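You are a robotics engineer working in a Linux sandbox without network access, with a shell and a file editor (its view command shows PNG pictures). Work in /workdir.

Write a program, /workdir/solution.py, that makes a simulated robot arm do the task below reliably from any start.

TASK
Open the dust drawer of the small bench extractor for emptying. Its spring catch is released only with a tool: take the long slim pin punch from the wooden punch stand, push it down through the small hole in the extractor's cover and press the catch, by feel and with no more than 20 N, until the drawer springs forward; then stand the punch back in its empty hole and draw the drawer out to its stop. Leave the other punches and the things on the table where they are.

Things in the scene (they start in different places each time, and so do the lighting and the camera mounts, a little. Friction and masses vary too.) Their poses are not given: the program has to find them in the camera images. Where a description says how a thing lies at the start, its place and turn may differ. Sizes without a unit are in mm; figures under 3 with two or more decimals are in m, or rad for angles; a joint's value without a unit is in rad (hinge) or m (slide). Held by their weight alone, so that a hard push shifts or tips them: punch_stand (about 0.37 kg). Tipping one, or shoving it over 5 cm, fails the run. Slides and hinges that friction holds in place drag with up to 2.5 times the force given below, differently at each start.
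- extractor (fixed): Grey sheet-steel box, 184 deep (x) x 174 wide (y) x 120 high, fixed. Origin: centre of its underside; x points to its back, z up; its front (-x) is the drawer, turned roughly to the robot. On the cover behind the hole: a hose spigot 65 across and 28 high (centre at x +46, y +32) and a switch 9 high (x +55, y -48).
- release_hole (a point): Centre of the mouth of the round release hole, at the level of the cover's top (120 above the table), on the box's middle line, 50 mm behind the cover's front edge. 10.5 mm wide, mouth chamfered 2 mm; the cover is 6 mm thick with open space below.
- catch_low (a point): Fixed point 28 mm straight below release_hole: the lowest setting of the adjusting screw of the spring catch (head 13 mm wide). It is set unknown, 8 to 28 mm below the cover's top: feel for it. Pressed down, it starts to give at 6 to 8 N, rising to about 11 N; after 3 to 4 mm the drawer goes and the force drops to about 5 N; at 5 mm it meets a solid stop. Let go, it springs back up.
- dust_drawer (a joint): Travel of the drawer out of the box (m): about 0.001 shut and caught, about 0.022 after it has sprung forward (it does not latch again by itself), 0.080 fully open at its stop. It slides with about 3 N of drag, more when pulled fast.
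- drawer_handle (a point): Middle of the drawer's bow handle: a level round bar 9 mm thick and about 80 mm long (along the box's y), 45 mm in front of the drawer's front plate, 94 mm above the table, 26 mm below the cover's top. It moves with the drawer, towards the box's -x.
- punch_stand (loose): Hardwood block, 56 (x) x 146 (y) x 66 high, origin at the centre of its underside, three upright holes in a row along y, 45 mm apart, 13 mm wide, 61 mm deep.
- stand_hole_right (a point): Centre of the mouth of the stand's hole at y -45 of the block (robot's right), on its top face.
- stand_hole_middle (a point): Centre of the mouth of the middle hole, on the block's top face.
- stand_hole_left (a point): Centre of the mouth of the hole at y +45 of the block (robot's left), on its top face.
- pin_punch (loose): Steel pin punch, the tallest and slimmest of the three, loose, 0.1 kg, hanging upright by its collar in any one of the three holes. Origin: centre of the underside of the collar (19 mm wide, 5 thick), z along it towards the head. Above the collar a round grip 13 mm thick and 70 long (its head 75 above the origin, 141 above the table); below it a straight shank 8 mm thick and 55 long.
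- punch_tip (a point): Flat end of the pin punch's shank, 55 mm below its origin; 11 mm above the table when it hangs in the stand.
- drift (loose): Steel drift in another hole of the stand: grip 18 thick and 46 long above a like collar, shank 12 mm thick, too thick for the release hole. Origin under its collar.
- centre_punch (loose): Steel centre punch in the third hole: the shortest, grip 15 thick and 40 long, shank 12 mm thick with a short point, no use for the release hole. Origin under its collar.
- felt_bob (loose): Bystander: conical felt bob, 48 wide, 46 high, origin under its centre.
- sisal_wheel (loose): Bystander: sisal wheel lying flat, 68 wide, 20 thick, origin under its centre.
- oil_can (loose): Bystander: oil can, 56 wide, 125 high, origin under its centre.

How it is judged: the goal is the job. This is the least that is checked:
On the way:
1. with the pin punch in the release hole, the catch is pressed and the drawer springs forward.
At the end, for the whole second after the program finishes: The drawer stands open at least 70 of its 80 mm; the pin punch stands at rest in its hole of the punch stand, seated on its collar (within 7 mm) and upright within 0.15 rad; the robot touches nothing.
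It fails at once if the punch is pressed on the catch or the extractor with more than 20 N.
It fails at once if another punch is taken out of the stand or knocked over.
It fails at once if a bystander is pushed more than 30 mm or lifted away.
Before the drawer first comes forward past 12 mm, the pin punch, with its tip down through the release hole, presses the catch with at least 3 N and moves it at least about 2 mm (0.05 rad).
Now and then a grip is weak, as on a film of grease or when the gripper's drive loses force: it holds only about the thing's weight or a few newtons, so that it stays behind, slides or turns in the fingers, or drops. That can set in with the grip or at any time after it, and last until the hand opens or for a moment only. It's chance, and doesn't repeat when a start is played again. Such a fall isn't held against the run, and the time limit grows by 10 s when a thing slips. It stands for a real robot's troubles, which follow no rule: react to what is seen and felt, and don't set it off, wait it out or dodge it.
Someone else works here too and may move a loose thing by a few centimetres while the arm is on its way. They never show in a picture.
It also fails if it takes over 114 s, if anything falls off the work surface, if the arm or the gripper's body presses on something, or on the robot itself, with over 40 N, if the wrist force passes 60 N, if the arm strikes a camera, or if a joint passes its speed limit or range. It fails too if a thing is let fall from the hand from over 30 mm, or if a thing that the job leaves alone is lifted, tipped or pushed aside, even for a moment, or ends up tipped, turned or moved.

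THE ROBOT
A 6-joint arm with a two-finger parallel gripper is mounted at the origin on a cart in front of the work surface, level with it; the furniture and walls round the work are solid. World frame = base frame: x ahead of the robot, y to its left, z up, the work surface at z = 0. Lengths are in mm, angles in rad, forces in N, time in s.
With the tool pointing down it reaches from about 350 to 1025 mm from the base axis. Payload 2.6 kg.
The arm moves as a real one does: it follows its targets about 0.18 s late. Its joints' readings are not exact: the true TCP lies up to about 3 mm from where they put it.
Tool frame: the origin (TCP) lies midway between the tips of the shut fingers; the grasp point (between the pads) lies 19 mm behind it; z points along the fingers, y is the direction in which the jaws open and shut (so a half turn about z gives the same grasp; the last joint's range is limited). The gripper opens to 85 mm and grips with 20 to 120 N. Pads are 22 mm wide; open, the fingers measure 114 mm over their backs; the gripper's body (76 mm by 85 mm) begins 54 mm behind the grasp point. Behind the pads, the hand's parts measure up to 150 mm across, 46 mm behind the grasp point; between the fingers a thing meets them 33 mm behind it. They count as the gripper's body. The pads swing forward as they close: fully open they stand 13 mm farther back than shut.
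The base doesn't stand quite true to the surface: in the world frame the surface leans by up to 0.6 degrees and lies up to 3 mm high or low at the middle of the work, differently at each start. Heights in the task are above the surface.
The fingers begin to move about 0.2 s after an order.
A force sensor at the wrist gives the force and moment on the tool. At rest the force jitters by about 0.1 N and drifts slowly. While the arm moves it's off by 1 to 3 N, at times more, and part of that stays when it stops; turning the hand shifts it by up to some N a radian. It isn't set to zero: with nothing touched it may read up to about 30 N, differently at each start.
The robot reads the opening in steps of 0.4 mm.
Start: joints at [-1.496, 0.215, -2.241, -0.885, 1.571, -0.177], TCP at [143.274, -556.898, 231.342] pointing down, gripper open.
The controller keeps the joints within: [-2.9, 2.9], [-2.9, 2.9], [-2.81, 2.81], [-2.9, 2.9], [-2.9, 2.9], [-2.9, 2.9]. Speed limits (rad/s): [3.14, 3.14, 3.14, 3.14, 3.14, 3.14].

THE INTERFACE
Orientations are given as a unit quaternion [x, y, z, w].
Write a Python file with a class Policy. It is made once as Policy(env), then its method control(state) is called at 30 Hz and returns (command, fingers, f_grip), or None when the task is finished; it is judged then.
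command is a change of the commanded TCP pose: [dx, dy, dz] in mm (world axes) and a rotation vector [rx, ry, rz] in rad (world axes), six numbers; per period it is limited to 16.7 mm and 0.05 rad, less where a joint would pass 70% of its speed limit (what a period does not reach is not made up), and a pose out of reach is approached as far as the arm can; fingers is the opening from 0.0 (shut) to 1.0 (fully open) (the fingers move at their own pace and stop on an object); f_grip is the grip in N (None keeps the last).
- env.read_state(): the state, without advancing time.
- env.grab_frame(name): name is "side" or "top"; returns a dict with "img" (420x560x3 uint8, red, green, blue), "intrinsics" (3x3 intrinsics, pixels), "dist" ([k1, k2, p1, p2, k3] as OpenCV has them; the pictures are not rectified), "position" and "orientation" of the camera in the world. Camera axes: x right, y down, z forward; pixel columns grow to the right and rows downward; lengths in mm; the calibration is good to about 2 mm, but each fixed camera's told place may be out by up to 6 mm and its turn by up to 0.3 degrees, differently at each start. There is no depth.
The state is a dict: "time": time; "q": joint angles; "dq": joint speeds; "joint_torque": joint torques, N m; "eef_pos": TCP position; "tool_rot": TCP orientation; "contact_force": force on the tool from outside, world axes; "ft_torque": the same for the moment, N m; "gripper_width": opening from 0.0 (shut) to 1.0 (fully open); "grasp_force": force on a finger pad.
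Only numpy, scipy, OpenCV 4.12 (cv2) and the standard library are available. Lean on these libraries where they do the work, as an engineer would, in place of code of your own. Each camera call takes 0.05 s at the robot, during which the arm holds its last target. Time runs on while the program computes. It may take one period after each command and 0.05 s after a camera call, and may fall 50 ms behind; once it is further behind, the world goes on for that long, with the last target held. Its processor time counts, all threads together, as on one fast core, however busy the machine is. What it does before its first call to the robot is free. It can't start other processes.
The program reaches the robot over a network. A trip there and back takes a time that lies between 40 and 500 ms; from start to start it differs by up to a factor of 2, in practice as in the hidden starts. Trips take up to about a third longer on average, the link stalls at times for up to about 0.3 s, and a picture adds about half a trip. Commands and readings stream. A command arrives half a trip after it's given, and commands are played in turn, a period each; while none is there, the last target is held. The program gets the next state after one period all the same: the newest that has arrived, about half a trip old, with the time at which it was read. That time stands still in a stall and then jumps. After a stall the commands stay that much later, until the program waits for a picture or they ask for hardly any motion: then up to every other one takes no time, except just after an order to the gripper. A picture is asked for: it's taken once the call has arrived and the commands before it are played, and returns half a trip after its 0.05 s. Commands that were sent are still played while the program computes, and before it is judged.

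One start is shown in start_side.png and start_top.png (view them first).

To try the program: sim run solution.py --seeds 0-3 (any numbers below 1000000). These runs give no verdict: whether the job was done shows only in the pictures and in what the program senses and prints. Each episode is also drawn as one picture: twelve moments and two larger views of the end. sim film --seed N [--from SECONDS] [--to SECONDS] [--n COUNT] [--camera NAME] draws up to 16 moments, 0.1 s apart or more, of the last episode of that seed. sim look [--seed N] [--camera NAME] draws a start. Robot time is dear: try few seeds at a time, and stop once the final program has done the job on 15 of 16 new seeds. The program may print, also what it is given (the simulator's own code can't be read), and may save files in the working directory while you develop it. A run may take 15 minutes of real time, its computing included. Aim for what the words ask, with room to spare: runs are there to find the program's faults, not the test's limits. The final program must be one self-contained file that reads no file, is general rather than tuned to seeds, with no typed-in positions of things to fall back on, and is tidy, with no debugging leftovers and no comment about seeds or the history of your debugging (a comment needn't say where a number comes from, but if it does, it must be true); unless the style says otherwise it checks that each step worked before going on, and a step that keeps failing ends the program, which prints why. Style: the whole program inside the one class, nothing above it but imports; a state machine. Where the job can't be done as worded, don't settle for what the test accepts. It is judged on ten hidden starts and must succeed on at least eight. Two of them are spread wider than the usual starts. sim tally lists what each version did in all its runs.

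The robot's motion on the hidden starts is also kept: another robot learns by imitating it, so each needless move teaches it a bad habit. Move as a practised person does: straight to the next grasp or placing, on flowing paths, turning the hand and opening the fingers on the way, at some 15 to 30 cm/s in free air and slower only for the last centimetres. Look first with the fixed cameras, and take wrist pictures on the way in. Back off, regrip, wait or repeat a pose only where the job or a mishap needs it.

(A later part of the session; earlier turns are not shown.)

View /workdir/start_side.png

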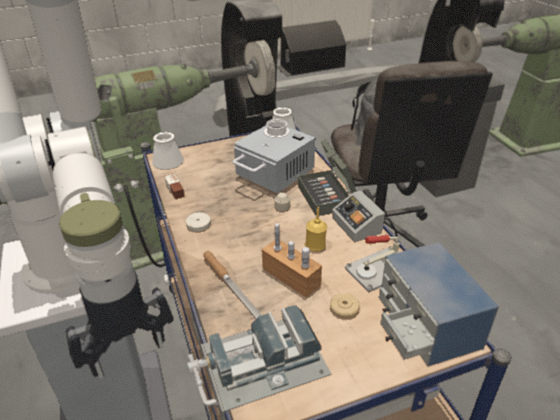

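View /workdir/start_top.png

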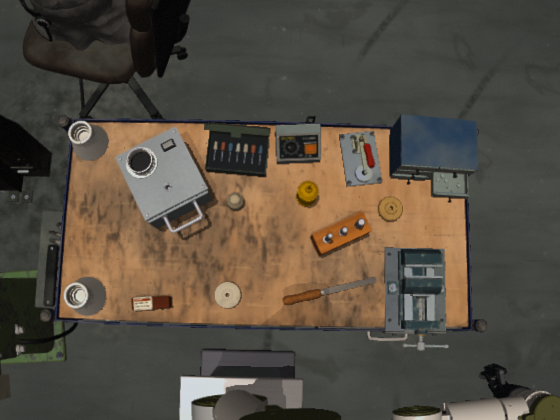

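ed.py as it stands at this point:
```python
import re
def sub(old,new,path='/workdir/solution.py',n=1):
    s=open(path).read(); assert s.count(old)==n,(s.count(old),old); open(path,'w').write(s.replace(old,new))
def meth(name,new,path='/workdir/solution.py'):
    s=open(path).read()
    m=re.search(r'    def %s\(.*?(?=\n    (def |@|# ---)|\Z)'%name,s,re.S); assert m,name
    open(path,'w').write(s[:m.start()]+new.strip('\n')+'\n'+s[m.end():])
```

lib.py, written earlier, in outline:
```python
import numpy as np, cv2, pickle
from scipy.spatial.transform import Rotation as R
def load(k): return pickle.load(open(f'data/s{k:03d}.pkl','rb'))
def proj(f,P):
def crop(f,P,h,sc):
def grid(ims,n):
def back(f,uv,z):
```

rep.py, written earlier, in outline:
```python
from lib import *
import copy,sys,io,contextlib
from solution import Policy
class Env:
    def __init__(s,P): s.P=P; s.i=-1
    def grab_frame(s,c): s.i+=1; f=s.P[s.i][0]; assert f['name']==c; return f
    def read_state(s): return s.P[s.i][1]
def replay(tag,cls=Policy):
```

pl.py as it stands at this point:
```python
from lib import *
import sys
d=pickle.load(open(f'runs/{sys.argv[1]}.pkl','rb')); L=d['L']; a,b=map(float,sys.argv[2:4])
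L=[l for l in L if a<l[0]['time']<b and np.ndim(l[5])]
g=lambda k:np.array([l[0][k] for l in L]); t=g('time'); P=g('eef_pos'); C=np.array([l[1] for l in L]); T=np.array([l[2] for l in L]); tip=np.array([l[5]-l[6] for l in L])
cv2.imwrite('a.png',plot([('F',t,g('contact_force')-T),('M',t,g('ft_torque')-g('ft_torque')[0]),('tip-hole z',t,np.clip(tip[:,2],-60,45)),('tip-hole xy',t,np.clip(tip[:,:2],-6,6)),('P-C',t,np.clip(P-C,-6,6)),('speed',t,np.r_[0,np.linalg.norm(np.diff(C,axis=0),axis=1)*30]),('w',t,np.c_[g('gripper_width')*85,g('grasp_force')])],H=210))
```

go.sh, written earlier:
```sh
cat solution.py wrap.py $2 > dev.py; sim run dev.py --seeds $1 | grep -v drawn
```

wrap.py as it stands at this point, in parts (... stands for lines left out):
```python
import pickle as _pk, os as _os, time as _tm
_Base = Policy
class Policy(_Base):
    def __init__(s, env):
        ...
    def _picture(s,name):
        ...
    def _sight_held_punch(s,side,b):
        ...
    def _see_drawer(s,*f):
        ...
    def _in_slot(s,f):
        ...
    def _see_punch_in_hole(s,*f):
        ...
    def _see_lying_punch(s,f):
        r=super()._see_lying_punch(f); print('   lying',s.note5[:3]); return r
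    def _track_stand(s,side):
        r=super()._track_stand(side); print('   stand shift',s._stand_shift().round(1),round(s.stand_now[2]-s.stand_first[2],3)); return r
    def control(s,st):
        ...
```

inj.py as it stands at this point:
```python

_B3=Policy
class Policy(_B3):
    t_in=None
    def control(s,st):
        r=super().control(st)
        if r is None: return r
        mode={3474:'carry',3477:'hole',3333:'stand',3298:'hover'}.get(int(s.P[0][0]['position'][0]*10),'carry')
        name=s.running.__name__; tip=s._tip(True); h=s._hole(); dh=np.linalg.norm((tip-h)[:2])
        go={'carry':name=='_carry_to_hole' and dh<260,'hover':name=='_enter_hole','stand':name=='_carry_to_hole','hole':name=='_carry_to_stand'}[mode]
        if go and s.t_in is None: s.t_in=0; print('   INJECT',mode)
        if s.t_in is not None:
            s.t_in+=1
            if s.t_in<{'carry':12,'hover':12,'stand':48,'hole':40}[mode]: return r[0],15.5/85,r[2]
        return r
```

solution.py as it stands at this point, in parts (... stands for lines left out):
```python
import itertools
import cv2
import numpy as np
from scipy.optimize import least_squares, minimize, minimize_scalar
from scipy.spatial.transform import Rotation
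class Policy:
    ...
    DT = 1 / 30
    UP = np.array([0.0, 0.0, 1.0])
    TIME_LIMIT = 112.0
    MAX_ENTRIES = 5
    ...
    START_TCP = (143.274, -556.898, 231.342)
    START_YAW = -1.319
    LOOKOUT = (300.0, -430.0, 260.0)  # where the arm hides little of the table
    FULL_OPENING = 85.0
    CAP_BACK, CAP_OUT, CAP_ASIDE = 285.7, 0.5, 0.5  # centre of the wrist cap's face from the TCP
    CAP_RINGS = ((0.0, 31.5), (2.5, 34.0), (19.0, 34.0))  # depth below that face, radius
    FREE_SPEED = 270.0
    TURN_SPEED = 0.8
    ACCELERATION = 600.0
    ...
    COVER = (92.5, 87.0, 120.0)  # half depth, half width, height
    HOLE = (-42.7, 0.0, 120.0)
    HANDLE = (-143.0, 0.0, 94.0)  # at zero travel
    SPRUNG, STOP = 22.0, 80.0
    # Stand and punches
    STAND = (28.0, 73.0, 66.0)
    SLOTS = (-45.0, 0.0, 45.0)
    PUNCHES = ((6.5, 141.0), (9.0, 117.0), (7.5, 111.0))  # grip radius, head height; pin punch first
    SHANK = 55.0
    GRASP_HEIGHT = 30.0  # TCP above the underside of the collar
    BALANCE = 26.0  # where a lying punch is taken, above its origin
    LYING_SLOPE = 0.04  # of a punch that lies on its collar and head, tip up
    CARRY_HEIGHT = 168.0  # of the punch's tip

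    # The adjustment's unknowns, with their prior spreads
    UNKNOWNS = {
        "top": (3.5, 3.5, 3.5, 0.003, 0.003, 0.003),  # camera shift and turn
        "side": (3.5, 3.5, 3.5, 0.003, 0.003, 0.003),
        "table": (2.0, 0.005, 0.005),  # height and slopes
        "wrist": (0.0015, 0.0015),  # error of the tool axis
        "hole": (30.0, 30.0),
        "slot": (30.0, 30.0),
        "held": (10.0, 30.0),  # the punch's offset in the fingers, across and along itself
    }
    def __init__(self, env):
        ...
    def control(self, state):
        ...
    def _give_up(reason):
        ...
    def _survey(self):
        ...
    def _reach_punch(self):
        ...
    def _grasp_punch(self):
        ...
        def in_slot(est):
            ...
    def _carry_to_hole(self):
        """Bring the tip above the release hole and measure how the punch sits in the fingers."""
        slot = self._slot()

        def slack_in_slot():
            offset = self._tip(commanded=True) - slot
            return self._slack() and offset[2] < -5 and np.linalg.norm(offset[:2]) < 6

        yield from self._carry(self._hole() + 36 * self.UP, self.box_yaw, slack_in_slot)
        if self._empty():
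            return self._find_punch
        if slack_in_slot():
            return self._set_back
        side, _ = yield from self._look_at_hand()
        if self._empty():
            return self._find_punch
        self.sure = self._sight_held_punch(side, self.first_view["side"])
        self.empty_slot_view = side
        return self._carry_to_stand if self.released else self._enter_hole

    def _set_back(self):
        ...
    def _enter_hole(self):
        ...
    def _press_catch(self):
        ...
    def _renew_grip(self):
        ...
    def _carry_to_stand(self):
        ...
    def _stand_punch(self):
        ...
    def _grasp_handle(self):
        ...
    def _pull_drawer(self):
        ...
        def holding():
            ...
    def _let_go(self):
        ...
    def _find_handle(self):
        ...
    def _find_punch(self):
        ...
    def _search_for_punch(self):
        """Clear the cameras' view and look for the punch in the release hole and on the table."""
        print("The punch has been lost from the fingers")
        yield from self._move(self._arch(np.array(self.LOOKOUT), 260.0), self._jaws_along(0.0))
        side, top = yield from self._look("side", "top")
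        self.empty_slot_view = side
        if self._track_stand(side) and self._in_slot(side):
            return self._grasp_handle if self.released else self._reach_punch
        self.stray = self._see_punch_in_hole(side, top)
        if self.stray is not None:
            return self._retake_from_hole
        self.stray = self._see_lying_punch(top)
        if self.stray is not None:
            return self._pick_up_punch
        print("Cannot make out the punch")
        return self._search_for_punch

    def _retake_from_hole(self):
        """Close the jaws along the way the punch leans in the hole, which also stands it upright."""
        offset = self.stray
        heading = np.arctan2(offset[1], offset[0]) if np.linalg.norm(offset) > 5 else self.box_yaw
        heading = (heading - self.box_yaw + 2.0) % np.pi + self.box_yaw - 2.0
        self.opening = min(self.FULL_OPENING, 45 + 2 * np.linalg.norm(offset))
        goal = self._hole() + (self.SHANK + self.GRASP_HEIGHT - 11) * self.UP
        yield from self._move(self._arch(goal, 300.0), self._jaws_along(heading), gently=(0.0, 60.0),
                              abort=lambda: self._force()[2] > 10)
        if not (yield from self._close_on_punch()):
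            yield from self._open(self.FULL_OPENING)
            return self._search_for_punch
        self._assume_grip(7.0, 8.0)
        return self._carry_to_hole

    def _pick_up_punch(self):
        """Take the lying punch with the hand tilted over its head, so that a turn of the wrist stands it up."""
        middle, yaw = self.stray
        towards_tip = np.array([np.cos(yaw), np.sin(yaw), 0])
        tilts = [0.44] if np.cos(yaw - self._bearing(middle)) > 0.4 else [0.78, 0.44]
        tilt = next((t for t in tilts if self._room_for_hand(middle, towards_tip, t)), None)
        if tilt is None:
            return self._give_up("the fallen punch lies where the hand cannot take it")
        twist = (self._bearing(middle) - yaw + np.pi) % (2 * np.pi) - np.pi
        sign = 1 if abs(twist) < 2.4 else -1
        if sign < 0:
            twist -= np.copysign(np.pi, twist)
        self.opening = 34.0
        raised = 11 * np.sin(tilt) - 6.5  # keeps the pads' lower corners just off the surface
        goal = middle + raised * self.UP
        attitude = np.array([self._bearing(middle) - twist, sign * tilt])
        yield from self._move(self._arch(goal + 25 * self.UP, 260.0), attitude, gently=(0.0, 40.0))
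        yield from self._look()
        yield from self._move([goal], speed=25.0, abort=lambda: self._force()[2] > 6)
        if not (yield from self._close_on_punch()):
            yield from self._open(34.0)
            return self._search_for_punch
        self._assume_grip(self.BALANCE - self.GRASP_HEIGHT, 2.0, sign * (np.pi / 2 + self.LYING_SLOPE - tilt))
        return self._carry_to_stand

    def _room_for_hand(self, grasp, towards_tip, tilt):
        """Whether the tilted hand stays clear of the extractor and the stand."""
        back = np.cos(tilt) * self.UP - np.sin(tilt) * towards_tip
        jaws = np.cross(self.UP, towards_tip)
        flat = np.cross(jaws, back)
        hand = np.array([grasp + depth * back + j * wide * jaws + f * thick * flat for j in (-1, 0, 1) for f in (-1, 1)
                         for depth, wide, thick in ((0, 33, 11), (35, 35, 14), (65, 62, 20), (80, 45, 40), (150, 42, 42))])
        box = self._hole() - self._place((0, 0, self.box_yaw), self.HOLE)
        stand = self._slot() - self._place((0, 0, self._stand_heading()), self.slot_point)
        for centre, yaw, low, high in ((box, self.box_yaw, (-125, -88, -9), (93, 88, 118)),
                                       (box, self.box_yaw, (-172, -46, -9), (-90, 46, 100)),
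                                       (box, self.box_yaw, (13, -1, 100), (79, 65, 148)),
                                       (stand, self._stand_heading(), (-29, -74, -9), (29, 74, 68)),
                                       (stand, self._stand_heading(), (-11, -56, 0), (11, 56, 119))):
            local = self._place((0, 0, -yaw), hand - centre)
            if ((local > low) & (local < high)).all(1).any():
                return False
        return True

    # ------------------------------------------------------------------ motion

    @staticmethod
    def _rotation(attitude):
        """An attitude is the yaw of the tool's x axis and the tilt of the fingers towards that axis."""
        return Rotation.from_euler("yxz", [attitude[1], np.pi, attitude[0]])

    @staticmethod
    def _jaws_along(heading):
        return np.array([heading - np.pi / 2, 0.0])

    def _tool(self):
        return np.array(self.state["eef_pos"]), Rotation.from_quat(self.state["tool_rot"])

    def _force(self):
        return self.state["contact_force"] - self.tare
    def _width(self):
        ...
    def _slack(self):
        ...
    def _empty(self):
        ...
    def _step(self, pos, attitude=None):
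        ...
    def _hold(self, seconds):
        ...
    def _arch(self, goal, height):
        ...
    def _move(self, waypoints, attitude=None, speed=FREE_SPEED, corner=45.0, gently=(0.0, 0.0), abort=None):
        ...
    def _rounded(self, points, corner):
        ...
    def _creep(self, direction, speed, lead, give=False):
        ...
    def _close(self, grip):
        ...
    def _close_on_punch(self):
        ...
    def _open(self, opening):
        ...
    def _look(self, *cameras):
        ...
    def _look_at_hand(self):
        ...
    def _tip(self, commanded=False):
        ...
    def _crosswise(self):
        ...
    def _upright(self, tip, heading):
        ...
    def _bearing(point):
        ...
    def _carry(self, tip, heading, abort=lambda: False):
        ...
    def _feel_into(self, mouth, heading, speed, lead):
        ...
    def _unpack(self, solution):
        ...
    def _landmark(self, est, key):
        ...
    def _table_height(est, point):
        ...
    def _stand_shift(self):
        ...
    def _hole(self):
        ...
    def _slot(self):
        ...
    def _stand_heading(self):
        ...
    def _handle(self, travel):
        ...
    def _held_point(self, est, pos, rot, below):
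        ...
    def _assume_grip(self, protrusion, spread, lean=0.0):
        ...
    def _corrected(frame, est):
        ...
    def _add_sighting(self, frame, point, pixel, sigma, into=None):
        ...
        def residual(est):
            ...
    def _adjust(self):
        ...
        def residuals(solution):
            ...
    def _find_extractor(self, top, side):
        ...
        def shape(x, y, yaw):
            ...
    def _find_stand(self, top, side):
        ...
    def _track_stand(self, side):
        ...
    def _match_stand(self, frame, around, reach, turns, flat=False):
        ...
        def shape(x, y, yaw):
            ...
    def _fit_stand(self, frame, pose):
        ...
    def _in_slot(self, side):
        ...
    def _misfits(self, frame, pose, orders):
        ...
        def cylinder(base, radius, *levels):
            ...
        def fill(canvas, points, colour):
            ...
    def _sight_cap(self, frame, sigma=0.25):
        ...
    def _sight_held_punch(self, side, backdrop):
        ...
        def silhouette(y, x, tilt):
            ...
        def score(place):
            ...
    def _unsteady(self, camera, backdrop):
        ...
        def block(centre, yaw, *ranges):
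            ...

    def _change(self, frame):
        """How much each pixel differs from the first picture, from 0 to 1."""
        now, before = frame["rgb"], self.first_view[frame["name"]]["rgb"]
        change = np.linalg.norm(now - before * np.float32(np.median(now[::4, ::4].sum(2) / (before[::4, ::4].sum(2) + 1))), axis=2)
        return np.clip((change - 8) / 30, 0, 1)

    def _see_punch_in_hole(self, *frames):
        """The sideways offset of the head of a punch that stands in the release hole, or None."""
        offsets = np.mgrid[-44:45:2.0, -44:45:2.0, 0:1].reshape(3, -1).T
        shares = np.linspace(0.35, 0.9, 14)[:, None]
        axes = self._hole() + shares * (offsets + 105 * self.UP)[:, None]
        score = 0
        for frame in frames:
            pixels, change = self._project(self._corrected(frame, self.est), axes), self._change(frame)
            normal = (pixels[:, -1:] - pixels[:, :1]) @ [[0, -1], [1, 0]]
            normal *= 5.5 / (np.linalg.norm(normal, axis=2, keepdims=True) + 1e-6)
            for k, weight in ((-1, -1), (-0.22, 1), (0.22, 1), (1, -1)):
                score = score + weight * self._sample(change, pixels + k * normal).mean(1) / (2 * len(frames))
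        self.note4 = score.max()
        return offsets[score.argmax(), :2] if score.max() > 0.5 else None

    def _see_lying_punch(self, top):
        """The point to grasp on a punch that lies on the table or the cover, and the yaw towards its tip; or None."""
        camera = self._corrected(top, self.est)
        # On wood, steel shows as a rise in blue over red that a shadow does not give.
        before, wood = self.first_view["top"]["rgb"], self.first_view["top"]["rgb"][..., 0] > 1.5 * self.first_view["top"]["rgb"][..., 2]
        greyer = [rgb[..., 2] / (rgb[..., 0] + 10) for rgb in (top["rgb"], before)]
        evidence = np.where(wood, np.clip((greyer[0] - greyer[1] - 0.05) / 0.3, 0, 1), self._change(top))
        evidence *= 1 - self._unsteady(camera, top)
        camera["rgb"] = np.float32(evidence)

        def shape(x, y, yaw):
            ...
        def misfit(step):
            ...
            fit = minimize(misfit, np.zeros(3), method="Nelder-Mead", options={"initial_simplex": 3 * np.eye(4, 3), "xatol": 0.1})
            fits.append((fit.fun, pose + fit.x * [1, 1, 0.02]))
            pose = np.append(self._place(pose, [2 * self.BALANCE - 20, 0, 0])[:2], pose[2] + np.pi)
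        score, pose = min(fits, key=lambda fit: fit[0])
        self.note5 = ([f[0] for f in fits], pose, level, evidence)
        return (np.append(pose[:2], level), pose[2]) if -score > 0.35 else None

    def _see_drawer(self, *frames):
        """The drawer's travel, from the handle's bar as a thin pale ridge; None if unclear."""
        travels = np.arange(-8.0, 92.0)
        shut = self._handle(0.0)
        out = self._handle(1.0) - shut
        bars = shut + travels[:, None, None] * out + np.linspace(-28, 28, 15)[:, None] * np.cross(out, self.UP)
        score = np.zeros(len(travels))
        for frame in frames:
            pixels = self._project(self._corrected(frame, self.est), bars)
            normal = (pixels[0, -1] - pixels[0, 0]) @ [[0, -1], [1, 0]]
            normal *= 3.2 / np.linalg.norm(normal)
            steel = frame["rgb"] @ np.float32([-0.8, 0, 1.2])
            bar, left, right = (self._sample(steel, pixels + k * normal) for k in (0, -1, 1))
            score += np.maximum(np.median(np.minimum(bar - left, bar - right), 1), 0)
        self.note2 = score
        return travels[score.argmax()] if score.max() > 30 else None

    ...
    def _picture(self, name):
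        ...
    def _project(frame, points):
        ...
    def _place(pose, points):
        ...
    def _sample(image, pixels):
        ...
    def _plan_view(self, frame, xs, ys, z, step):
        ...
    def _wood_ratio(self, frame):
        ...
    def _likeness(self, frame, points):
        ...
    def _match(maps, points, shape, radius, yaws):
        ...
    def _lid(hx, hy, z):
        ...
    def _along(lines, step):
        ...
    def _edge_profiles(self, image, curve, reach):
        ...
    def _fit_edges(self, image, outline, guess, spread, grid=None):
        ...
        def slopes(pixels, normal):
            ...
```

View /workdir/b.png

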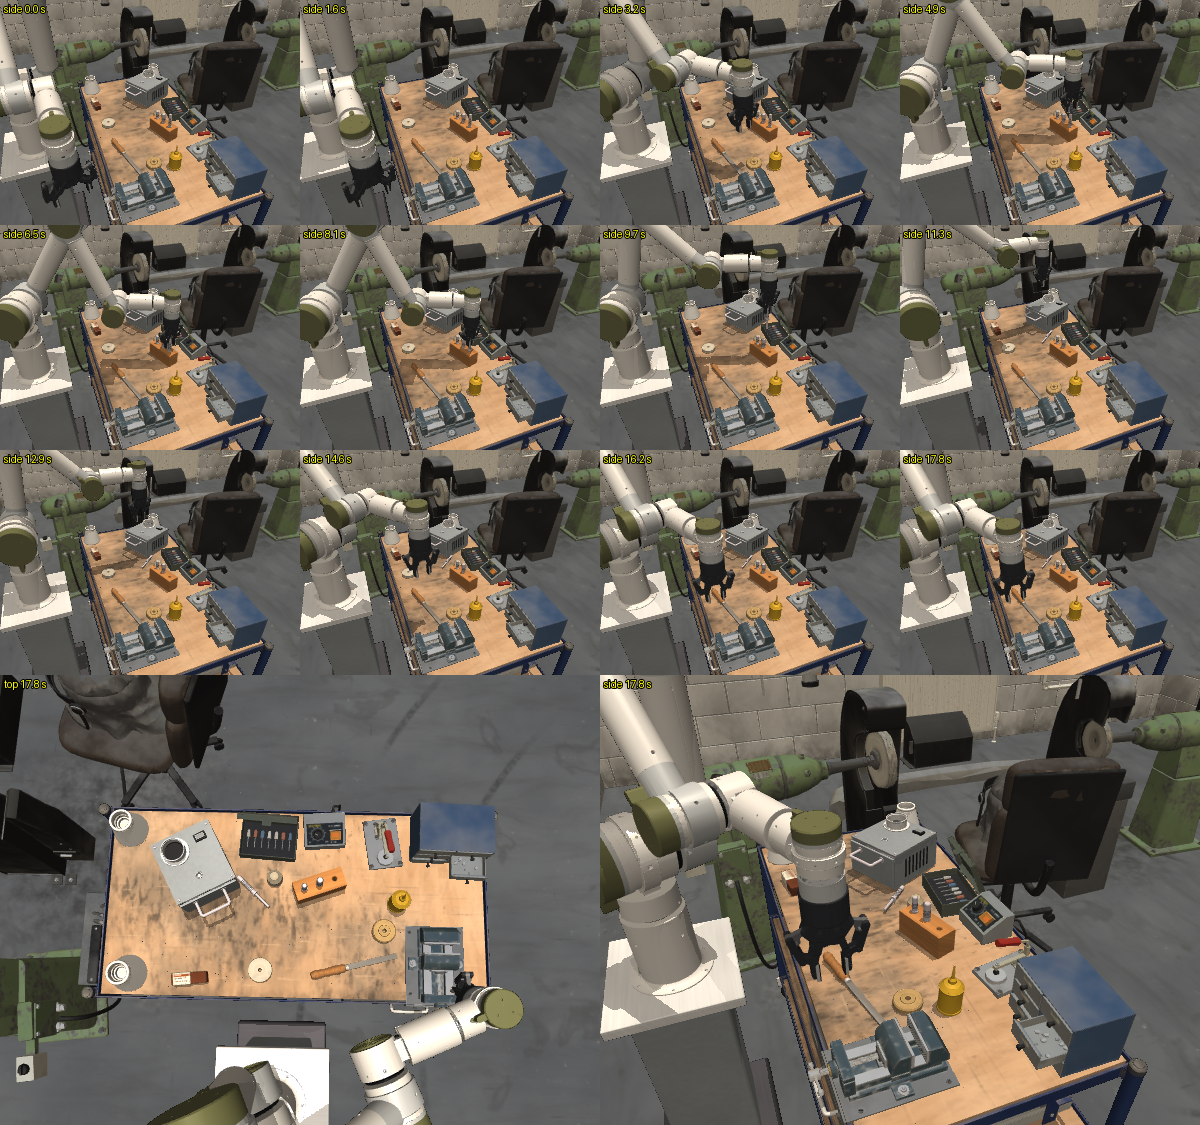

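```bash
cd /workdir; cat > e.py <<'EOF'
from ed import *
meth('_pick_up_punch','''
    def _pick_up_punch(self):
        """Take the lying punch with the hand slanted over its head, so that a turn of the wrist stands it up.

        Where a slanted hand has no room, take it from straight above and shift it first.
        """
        middle, yaw = self.stray
        slanted = np.cos(yaw - self._bearing(middle)) < 0.3 and self._room_for_hand(middle, yaw, self.SLANT)
        if not slanted and not self._room_for_hand(middle, yaw, 0.0):
            return self._give_up("the fallen punch lies where the hand cannot take it")
        self.jaw_sign = 1 if np.cos(yaw - self._bearing(middle)) > np.cos(2.4) else -1
        self.opening = 28.0
        goal, attitude = self._over_lying(middle, yaw, self.SLANT * slanted)
        yield from self._move(self._arch(goal + 20 * self.UP, 260.0), attitude, gently=(0.0, 30.0))
        yield from self._look()
        yield from self._move([goal], speed=20.0, abort=lambda: self._force()[2] > 6)
        if slanted:
            return self._grip_slanted
        if (yield from self._close_on_punch()):
            return self._shift_punch
        yield from self._open(28.0)
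        return self._search_for_punch

    def _shift_punch(self):
        """Lay the punch on a clear patch of table and slant the hand over it."""
        middle, yaw = self._clear_patch(self.last_top)
        goal, attitude = self._over_lying(middle, yaw, 0.0)
        yield from self._move(self._arch(goal + 8 * self.UP, 190.0), attitude, gently=(10.0, 30.0), abort=self._empty)
        while self._force()[2] < 2.5 and self.pos[2] > goal[2] + 0.5 and not self._empty():
            yield self._creep(-self.UP, 8.0, 4.0)
        if self._empty():
            return self._search_for_punch
        yield from self._open(22.0)
        goal, attitude = self._over_lying(middle, yaw, self.SLANT)
        yield from self._move([self.pos + 9 * self.UP])
        yield from self._move([goal + 2 * self.UP], attitude)
        yield from self._move([goal], speed=10.0)
        return self._grip_slanted

    def _grip_slanted(self):
        """Close the slanted hand on the lying punch."""
        yield from self._hold(0.2)
        if not (yield from self._close_on_punch()):
            yield from self._open(28.0)
            return self._search_for_punch
        lean = self.jaw_sign * (np.pi / 2 + self.LYING_SLOPE - self.SLANT)
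        self._assume_grip(self.BALANCE - self.GRASP_HEIGHT, 2.0, lean)
        return self._carry_to_stand

    def _over_lying(self, middle, yaw, tilt):
        """The TCP and attitude for a lying punch, with the pads' lowest corners just off the surface."""
        twist = (self._bearing(middle) - yaw + np.pi * (self.jaw_sign > 0)) % (2 * np.pi) - np.pi
        goal = middle + (11 * np.sin(tilt) - 6.0) * self.UP
        return goal, np.array([self._bearing(middle) - twist, self.jaw_sign * tilt])
''')
sub('''    def _room_for_hand(self, grasp, towards_tip, tilt):
        """Whether the tilted hand stays clear of the extractor and the stand."""
''','''    def _room_for_hand(self, grasp, yaw, tilt):
        """Whether a hand tilted over a lying punch stays clear of the extractor and the stand."""
        towards_tip = np.array([np.cos(yaw), np.sin(yaw), 0])
''')
sub("((0, 33, 11), (35, 35, 14), (65, 62, 20), (80, 45, 40), (150, 42, 42))","((0, 22, 11), (35, 30, 13), (65, 60, 18), (75, 42, 38), (150, 42, 38))")
sub("        self.empty_slot_view = side\n        if self._track","        self.empty_slot_view, self.last_top = side, top\n        if self._track")
sub("    LYING_SLOPE","    SLANT = 0.78  # of the hand that takes it\n    LYING_SLOPE")
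sub('''    def _see_drawer(self''','''    def _clear_patch(self, top):
        """The barest place on the table for a lying punch and a slanted hand, as (grasp point, yaw)."""
        rgb, points = self._plan_view(self._corrected(top, self.est), (300, 760), (-360, 440), 0.0, 8.0)
        tint = np.log((rgb[..., :1] + 8) / (rgb[..., 1:] + 8))
        bare = np.float32((abs(tint - np.median(tint, (0, 1))) < [0.09, 0.22]).all(2))
        x, y = np.mgrid[-15:16, -15:16] * 8.0
        options = []
        for turn in (-2.2, -1.6, 1.6, 2.2):
            along, aside = x * np.cos(turn) + y * np.sin(turn), y * np.cos(turn) - x * np.sin(turn)
            kernel = np.float32((abs(along) < 100) & (abs(aside) < 60)) + 4 * ((abs(along - 15) < 80) & (abs(aside) < 30))
            score = cv2.filter2D(bare, -1, kernel / kernel.sum(), borderType=cv2.BORDER_CONSTANT)
            options += [(value, point, turn) for value, point in zip(score[14::2, ::2].flat, points[14::2, ::2].reshape(-1, 3))]
        options.sort(key=lambda option: -option[0])
        _, point, yaw = next((o for o in options[:300] if self._room_for_hand(o[1] + 8 * self.UP, o[2], self.SLANT)), options[0])
        return point + (self._table_height(self.est, point) + 8.0) * self.UP, yaw

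    def _see_drawer(self''')
sub("    def _track_stand(","""    def _clear_patch(s,f):
        r=super()._clear_patch(f); print('   patch',r); return r
    def _track_stand(""",'wrap.py')
EOF
python3 e.py; sed -i "s/3477:'hole'/3477:'hover'/; s/3333:'stand'/3333:'carry'/" inj.py; sh go.sh 6-7 inj.py
```

```text
seed 6: ran (17.85 s, 0.37 s of it while the program computed)
  peaks (forces smoothed over 0.04 s; joint_speed as a share of its limit): {'wrist_N': 5.38, 'joint_speed': 0.19}
  printed:
    0.8 _reach_punch
       stand shift [0. 0. 0.] 0.0
    5.2 _grasp_punch
    7.0 _carry_to_hole
       INJECT carry
    10.6 _find_punch
       stand shift [0. 0. 0.] 0.0
       in slot False -0.37
    The punch has been lost from the fingers
    11.7 _search_for_punch
       stand shift [0. 0. 0.] 0.0
       in slot False -0.37
       in hole None 0.03
       lying ([np.float64(-0.813646554567917), np.float64(-0.7253471558972711)], array([600.48063751,  69.73752057,   4.21798358]), np.float64(8.647654268104898))
    Stopped: the fallen punch lies where the hand cannot take it
    16.2 _pick_up_punch
       res 0.6 7
       tag 3474_789
seed 7: ran (72.03 s, 0.12 s of it while the program computed)
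  peaks (forces smoothed over 0.04 s; joint_speed as a share of its limit): {'wrist_N': 5.7, 'joint_speed': 0.19}
  printed:
    0.9 _reach_punch
       stand shift [0. 0. 0.] 0.0
    5.2 _grasp_punch
    6.9 _carry_to_hole
       held True [0.0, 377.57, 375.12, 1.0, 1.0, 0.0] rel change [ 0.8  -0.16  0.04] [0.6 0.3] 0.0
    12.4 _enter_hole
       INJECT hover
    13.4 _find_punch
       stand shift [0. 0. 0.] 0.0
       in slot False -0.3
    The punch has been lost from the fingers
    14.5 _search_for_punch
       stand shift [0. 0. 0.] 0.0
       in slot False -0.31
       in hole [44. 14.] 0.83
    19.2 _retake_from_hole
    Missed the pin punch (opening 0.0 mm)
    The punch has been lost from the fingers
    25.6 _search_for_punch
       stand shift [0. 0. 0.] 0.0
       in slot False -0.3
       in hole [34.  8.] 0.65
    30.5 _retake_from_hole
    Missed the pin punch (opening 0.0 mm)
    The punch has been lost from the fingers
    36.8 _search_for_punch
       stand shift [0. 0. 0.] 0.0
       in slot False -0.3
       in hole [34.  8.] 0.65
    41.7 _retake_from_hole
    Missed the pin punch (opening 0.0 mm)
    The punch has been lost from the fingers
    48.1 _search_for_punch
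       stand shift [0. 0. 0.] 0.0
       in slot False -0.3
       in hole [34.  8.] 0.65
    53.0 _retake_from_hole
    Missed the pin punch (opening 0.0 mm)
    The punch has been lost from the fingers
    59.3 _search_for_punch
       stand shift [0. 0. 0.] 0.0
       in slot False -0.3
       in hole [34.  8.] 0.65
    64.2 _retake_from_hole
    Missed the pin punch (opening 0.0 mm)
    Stopped: the step 'search_for_punch' keeps failing
       res 1.2 9
       tag 3477_584
2 run
```

```bash
cd /workdir; cat > t13.py <<'EOF'
from lib import *
import sys
ims=[]
for tag,c in (('3474_789',[600,120,50]),('3477_584',[620,250,150])):
    d=pickle.load(open(f'runs/{tag}.pkl','rb'))
    for f,st,n in [x for x in d['P'] if x[2]=='_search_for_punch'][:4]: ims.append(crop(f,c,55,4))
cv2.imwrite('a.png',grid(ims,3))
EOF
python3 t13.py
```

View /workdir/a.png

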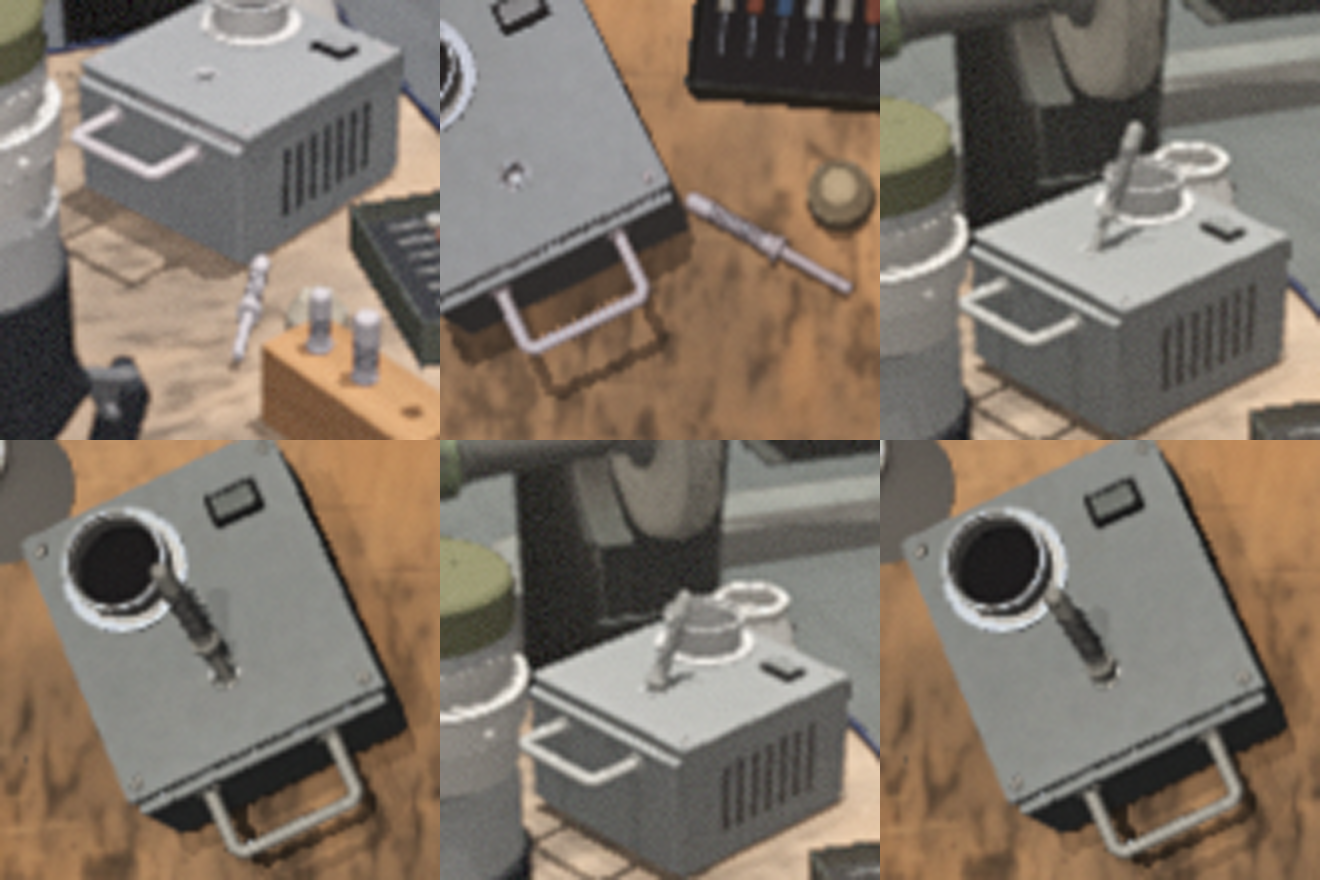

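```bash
cd /workdir; cat > e.py <<'EOF'
from ed import *
meth('_retake_from_hole','''
    def _retake_from_hole(self):
        """Take the punch that stands or leans in the release hole, and draw it out along its axis."""
        axis, length = self.stray
        tilt = np.arccos(axis[2])
        attitude = self._jaws_along(self.box_yaw)
        if tilt > 0.05:
            yaw = np.arctan2(-axis[1], -axis[0])
            flips = np.round((self._bearing(self._hole()) - 0.8 - yaw) / np.pi)
            attitude = np.array([yaw + flips * np.pi, tilt * (-1) ** flips])
        self.opening = 40.0
        goal = self._hole() + (length - 37) * axis
        yield from self._move(self._arch(goal + 60 * axis, 310.0) + [goal], attitude, corner=25.0, gently=(0.0, 45.0),
                              abort=lambda: self._force()[2] > 12)
        if not (yield from self._close_on_punch()):
            yield from self._open(40.0)
            yield from self._move([goal + 60 * axis])
            return self._search_for_punch
        self._assume_grip(8.0, 6.0)
        out = 140 - length
        yield from self._move([goal + out * axis], gently=(out, 0.0), abort=self._empty)
        return self._carry_to_hole
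''')
meth('_see_punch_in_hole','''
    def _see_punch_in_hole(self, *frames):
        """The axis of a punch that stands in the release hole and how far it sticks out, or None."""
        slopes = np.mgrid[-0.66:0.67:0.02, -0.66:0.67:0.02, 1:2].reshape(3, -1).T
        axes = slopes / np.linalg.norm(slopes, axis=1, keepdims=True)
        lengths = np.arange(22.0, 128.0, 3.0)
        points = self._hole() + lengths[:, None] * axes[:, None]
        ridge = 0
        for frame in frames:
            pixels, change = self._project(self._corrected(frame, self.est), points), self._change(frame)
            normal = (pixels[:, -1:] - pixels[:, :1]) @ [[0, -1], [1, 0]]
            normal *= 5.5 / (np.linalg.norm(normal, axis=2, keepdims=True) + 1e-6)
            for k, weight in ((-1, -1), (-0.25, 1), (0.25, 1), (1, -1)):
                ridge = ridge + weight * self._sample(change, pixels + k * normal) / (2 * len(frames))
        score = np.cumsum(ridge - 0.42, 1) * (lengths > 72)
        i, j = np.unravel_index(score.argmax(), score.shape)
        self.note4 = score.max()
        self.note6 = ridge[i]
        return (axes[i], lengths[j] - 3) if score[i, j] > 2.5 else None
''')
sub('''        slanted = np.cos(yaw - self._bearing(middle)) < 0.3 and self._room_for_hand(middle, yaw, self.SLANT)
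        if not slanted and not self._room_for_hand(middle, yaw, 0.0):
            return''','''        tilts = [self.SLANT] if np.cos(yaw - self._bearing(middle)) < 0.3 else []
        self.pick_tilt = next((t for t in tilts + [0.0, -0.25, 0.25, -0.45] if self._room_for_hand(middle, yaw, t)), None)
        if self.pick_tilt is None:
            return''')
sub("self.SLANT * slanted)","self.pick_tilt)")
sub("        if slanted:\n","        if self.pick_tilt == self.SLANT:\n")
sub("take it from straight above and shift it first","take it from above and shift it first")
sub("self._over_lying(middle, yaw, 0.0)","self._over_lying(middle, yaw, self.pick_tilt)")
sub("11 * np.sin(tilt) - 6.0","11 * abs(np.sin(tilt)) - 6.0")
sub('''        for centre, yaw, low, high in ((box, self.box_yaw, (-125, -88, -9), (93, 88, 118)),
                                       (box, self.box_yaw, (-172, -46, -9), (-90, 46, 100)),''','''        out = self.travel * self.released
        for centre, yaw, low, high in ((box, self.box_yaw, (-102 - out, -89, -9), (94, 89, 118)),
                                       (box, self.box_yaw, (-150 - out, -47, -9), (-90, 47, 100)),''')
sub("for f in (-1, 1)\n","for f in (-1, 0, 1)\n")
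sub("(75, 42, 38), (150, 42, 38))","(75, 38, 36), (110, 38, 36), (150, 38, 36))")
EOF
python3 e.py; cat > t14.py <<'EOF'
from rep import *
d=pickle.load(open('runs/3477_584.pkl','rb')); p,d,side=replay('3477_584')
for i,x in enumerate(d['P'][:12]):
    if x[2]=='_search_for_punch' and x[0]['name']=='side':
        p.env.i=i-1; s,t=p._picture('side'),p._picture('top'); print(p._see_punch_in_hole(s,t),p.note4,p.note6)
d=pickle.load(open('runs/3474_789.pkl','rb')); p=Policy(Env(d['P'])); p.control(d['P'][0][1]); p.env.i=len(d['P'])-3
s,t=p._picture('side'),p._picture('top'); print(p._see_punch_in_hole(s,t),p.note4); m,y=p._see_lying_punch(t); print([p._room_for_hand(m,y,k) for k in (.78,0,-.25,.25,-.45)],p._clear_patch(t))
EOF
python3 t14.py;  sh go.sh 6-7 inj.py
```

```text
(array([0.4 , 0.13, 0.91]), np.float64(106.0)) 11.254335 [0.54 0.68 0.68 0.83 0.86 0.87 0.72 0.76 0.84 0.73 0.71 0.69 0.75 0.65 0.68 0.93 1.   0.98 0.76 0.86 0.96 0.92 0.99 0.97 0.95 0.94 0.91 0.7  0.59 0.42 0.22 0.13 0.03 0.03 0.05 0.  ]
(array([0.37, 0.13, 0.92]), np.float64(85.0)) 8.309022 [ 0.77  0.95  0.93  0.84  0.88  0.87  0.8   0.65  0.72  0.69  0.68  0.74  0.91  0.69  0.66  0.73  0.72  0.86  0.91  0.89  0.86  0.72  0.48  0.25  0.06  0.    0.07  0.05  0.04  0.   -0.03  0.1  -0.05
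  0.04  0.05  0.03]
(array([0.38, 0.15, 0.91]), np.float64(82.0)) 8.25617 [ 0.76  0.95  0.91  0.82  0.87  0.87  0.83  0.7   0.76  0.71  0.69  0.77  0.92  0.71  0.74  0.63  0.74  0.87  0.91  0.86  0.82  0.66  0.3   0.02 -0.08  0.01  0.03  0.04  0.02  0.04  0.04  0.05 -0.
  0.03  0.01  0.01]
None -0.0
[False, True, True, False, True] (array([444.  , -24.  ,   8.53]), -2.2)
seed 6: ran (94.3 s, 0.62 s of it while the program computed)
  peaks (forces smoothed over 0.04 s; joint_speed as a share of its limit): {'wrist_N': 29.13, 'joint_speed': 0.45}
  printed:
    0.8 _reach_punch
       stand shift [0. 0. 0.] 0.0
    5.2 _grasp_punch
    7.0 _carry_to_hole
       INJECT carry
    10.4 _find_punch
       stand shift [0. 0. 0.] 0.0
       in slot False -0.37
    The punch has been lost from the fingers
    11.6 _search_for_punch
       stand shift [0. 0. 0.] 0.0
       in slot False -0.37
       in hole None -0.0
       lying ([np.float64(-0.8010950647380285), np.float64(-0.7126768037727389)], array([602.96327917,  83.10815425,   3.95431881]), np.float64(8.497933776155778))
    16.1 _pick_up_punch
       patch (array([444.       , -40.       ,   8.9958573]), -2.2)
    22.6 _shift_punch
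    30.8 _grip_slanted
    31.6 _carry_to_stand
       stand shift [0. 0. 0.] 0.0
    The punch sits differently in the fingers
       held False [1.0, 438.1, 458.52, 4.0, 0.0, 0.0] rel change [-0.48 -0.15 -3.49] [-0.5 -0.5] 0.831
       drawer 2.0 102.8 felt 22.0
    39.0 _stand_punch
    47.3 _reach_punch
       stand shift [0. 0. 0.] 0.0
    50.9 _grasp_punch
    52.7 _carry_to_hole
       held False [0.0, 493.39, 535.99, 6.0, 1.0, 0.0] rel change [ 0.32 -0.08  0.02] [ 0.1 -0.1] 0.0
    57.7 _enter_hole
    Landed on the rim of the hole
    65.9 _press_catch
    71.6 _carry_to_stand
       stand shift [0. 0. 0.] 0.0
    The punch sits differently in the fingers
       held False [1.0, 424.18, 478.73, 7.0, 0.0, 0.0] rel change [-0.2  -0.36 -6.07] [0.8 6. ] -0.007
       drawer 22.0 101.6 felt 2.0
    75.6 _stand_punch
    83.6 _grasp_handle
    87.5 _pull_drawer
    91.2 _let_go
    Done: the punch is back in its slot and the drawer is out at its stop
       res 3.7 15
       tag 3474_789
seed 7: ran (66.41 s, 0.21 s of it while the program computed)
  peaks (forces smoothed over 0.04 s; joint_speed as a share of its limit): {'wrist_N': 29.83, 'joint_speed': 0.27}
  printed:
    0.9 _reach_punch
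       stand shift [0. 0. 0.] 0.0
    5.2 _grasp_punch
    6.9 _carry_to_hole
       held True [0.0, 427.81, 426.85, 0.0, 2.0, 0.0] rel change [ 1.24 -0.25  0.05] [0.8 0.1] 0.0
    12.4 _enter_hole
       INJECT hover
    13.2 _press_catch
    13.4 _find_punch
       stand shift [0. 0. 0.] 0.0
       in slot False -0.3
    The punch has been lost from the fingers
    14.5 _search_for_punch
       stand shift [0. 0. 0.] 0.0
       in slot False -0.3
       in hole (array([0.2788316 , 0.24165406, 0.92943868]), np.float64(112.0)) 12.6
    19.3 _retake_from_hole
    25.9 _carry_to_hole
    The punch sits differently in the fingers
       held False [1.0, 463.52, 504.17, 6.0, 3.0, -0.05] rel change [ 0.45 -0.06 -4.8 ] [ 6.3 12.3] -0.066
    30.0 _enter_hole
    Landed on the rim of the hole
    38.5 _press_catch
    46.5 _carry_to_stand
       stand shift [0. 0. 0.] 0.0
       held True [0.0, 279.14, 285.83, 3.0, -1.0, 0.0] rel change [-0.28  0.86 -0.46] [ 5.2 13.1] -0.066
       drawer 21.0 83.4 felt 22.0
    51.1 _stand_punch
    55.6 _grasp_handle
    59.8 _pull_drawer
    63.3 _let_go
    Done: the punch is back in its slot and the drawer is out at its stop
       res 1.9 12
       tag 3477_584
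2 run
```

```bash
cd /workdir; python3 pl.py 3474_789 36 84; mv a.png b.png; python3 pl.py 3477_584 24 56; python3 -c "
import pickle;print(pickle.load(open('runs/3474_789.pkl','rb'))['est'])"; sim film --seed 6 --from 21 --to 53 --n 16
```

View /workdir/b.png

View /workdir/a.png

View /workdir/pics/part_6_0.png

```text
{'top': array([-2.89718106e+00,  4.99679880e-01, -6.84398358e+00,  2.11994071e-03,
       -1.89362919e-03, -2.92942293e-03]), 'side': array([-2.00150136e+00,  1.18451555e+00, -4.77587443e+00,  6.04464057e-04,
        1.18314812e-04,  1.36897030e-03]), 'table': array([ 2.99525476e+00,  1.01029405e-03, -3.62912781e-03]), 'wrist': array([-2.08121921e-04,  6.41780711e-05]), 'hole': array([-0.88842066,  0.57454291]), 'slot': array([-2.73887596,  3.48957018]), 'held': array([0.83244743, 6.01369147])}
picture: /workdir/pics/part_1_6.png
```

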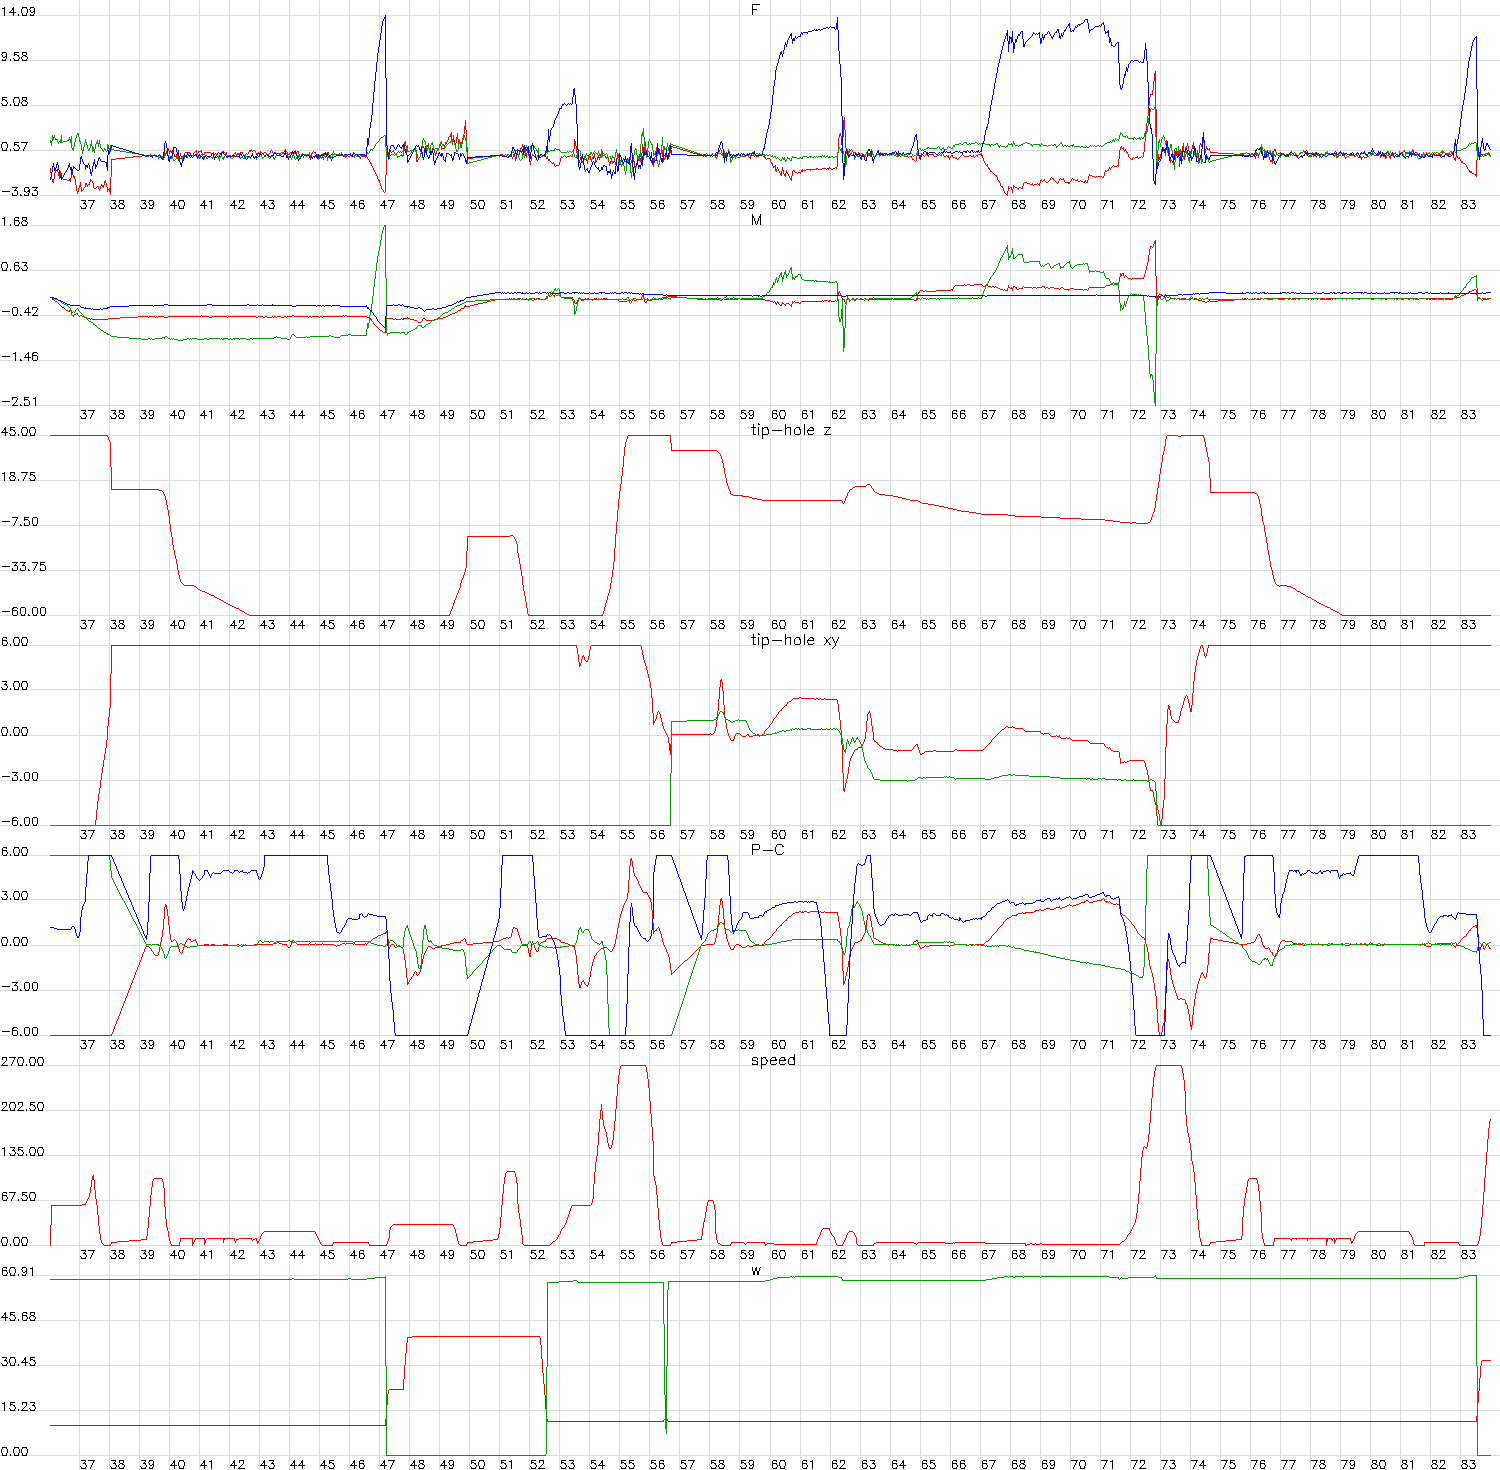

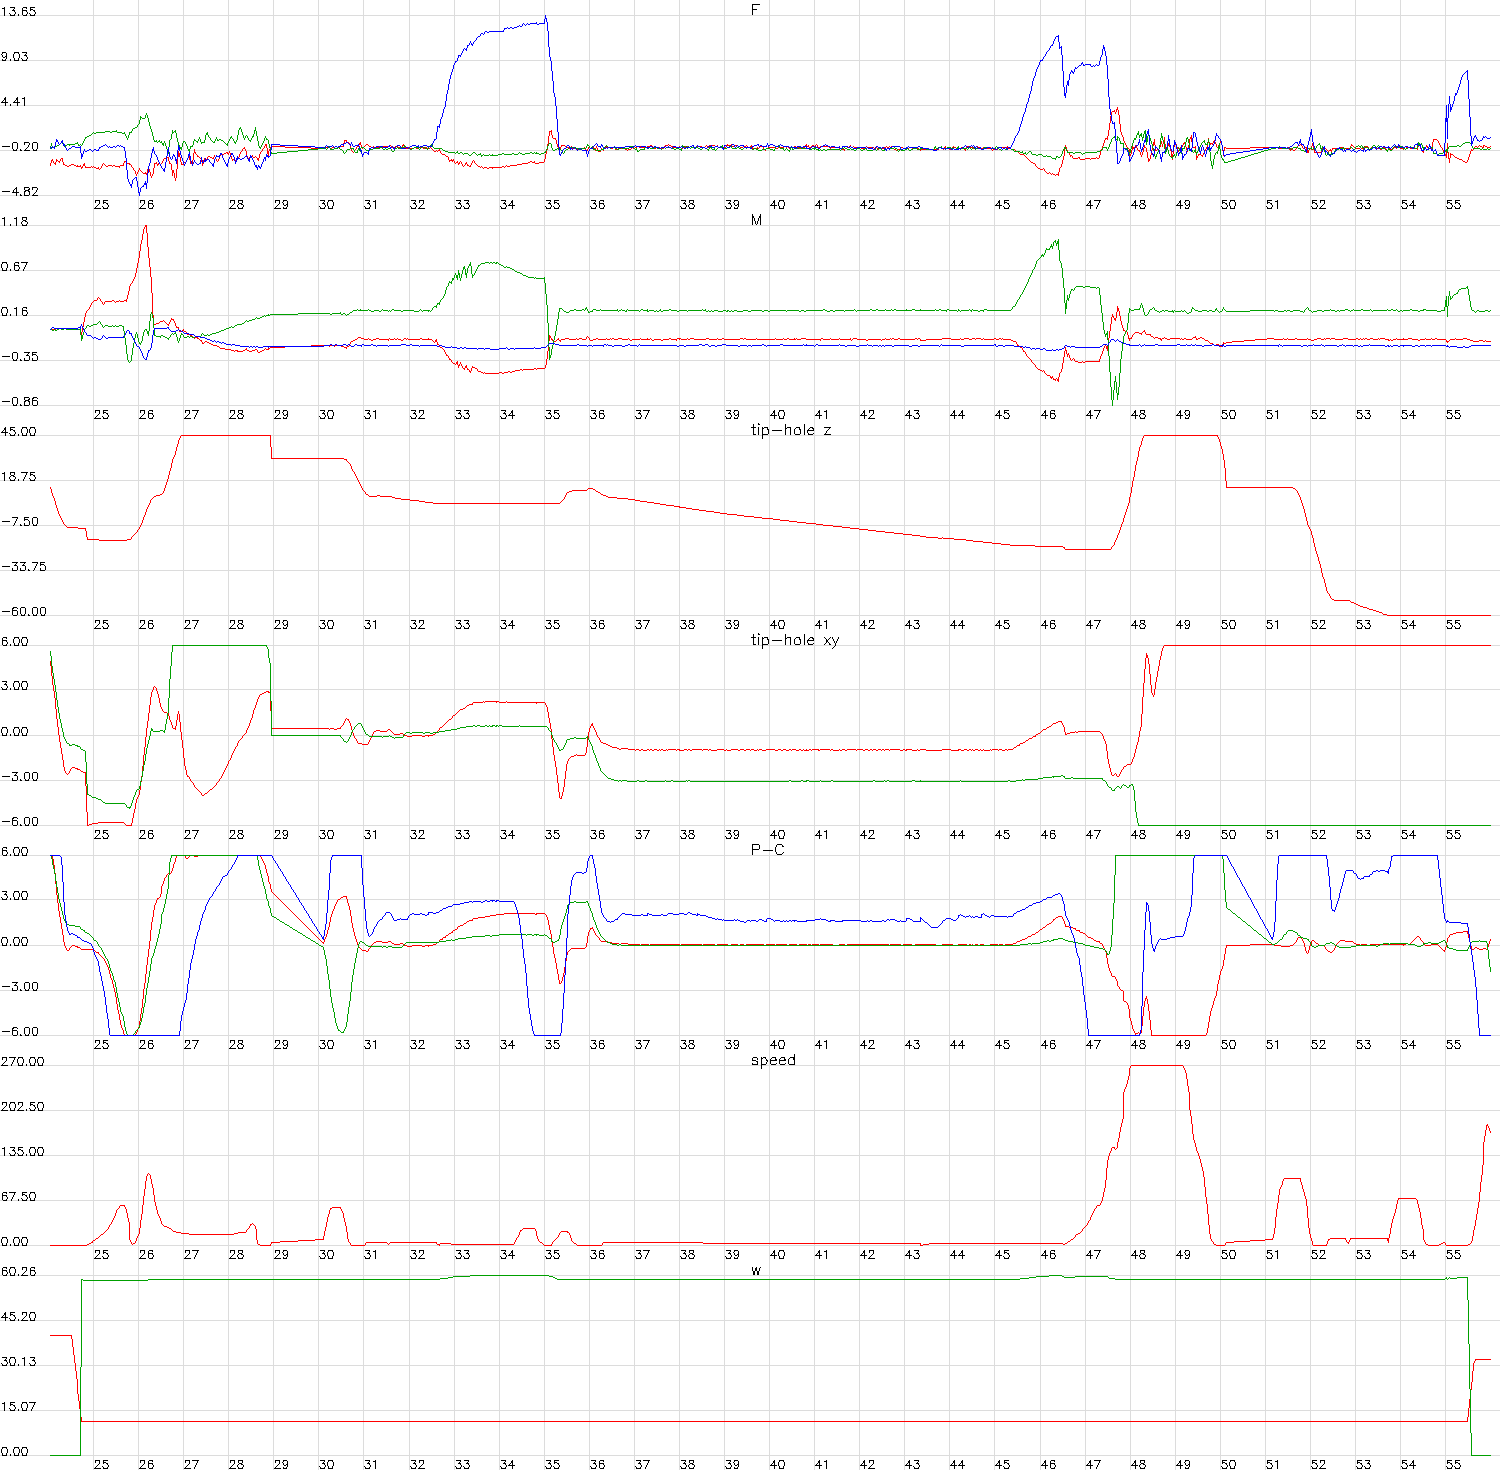

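```text
The path /workdir/pics/part_6_0.png does not exist. Please provide a valid path.
```

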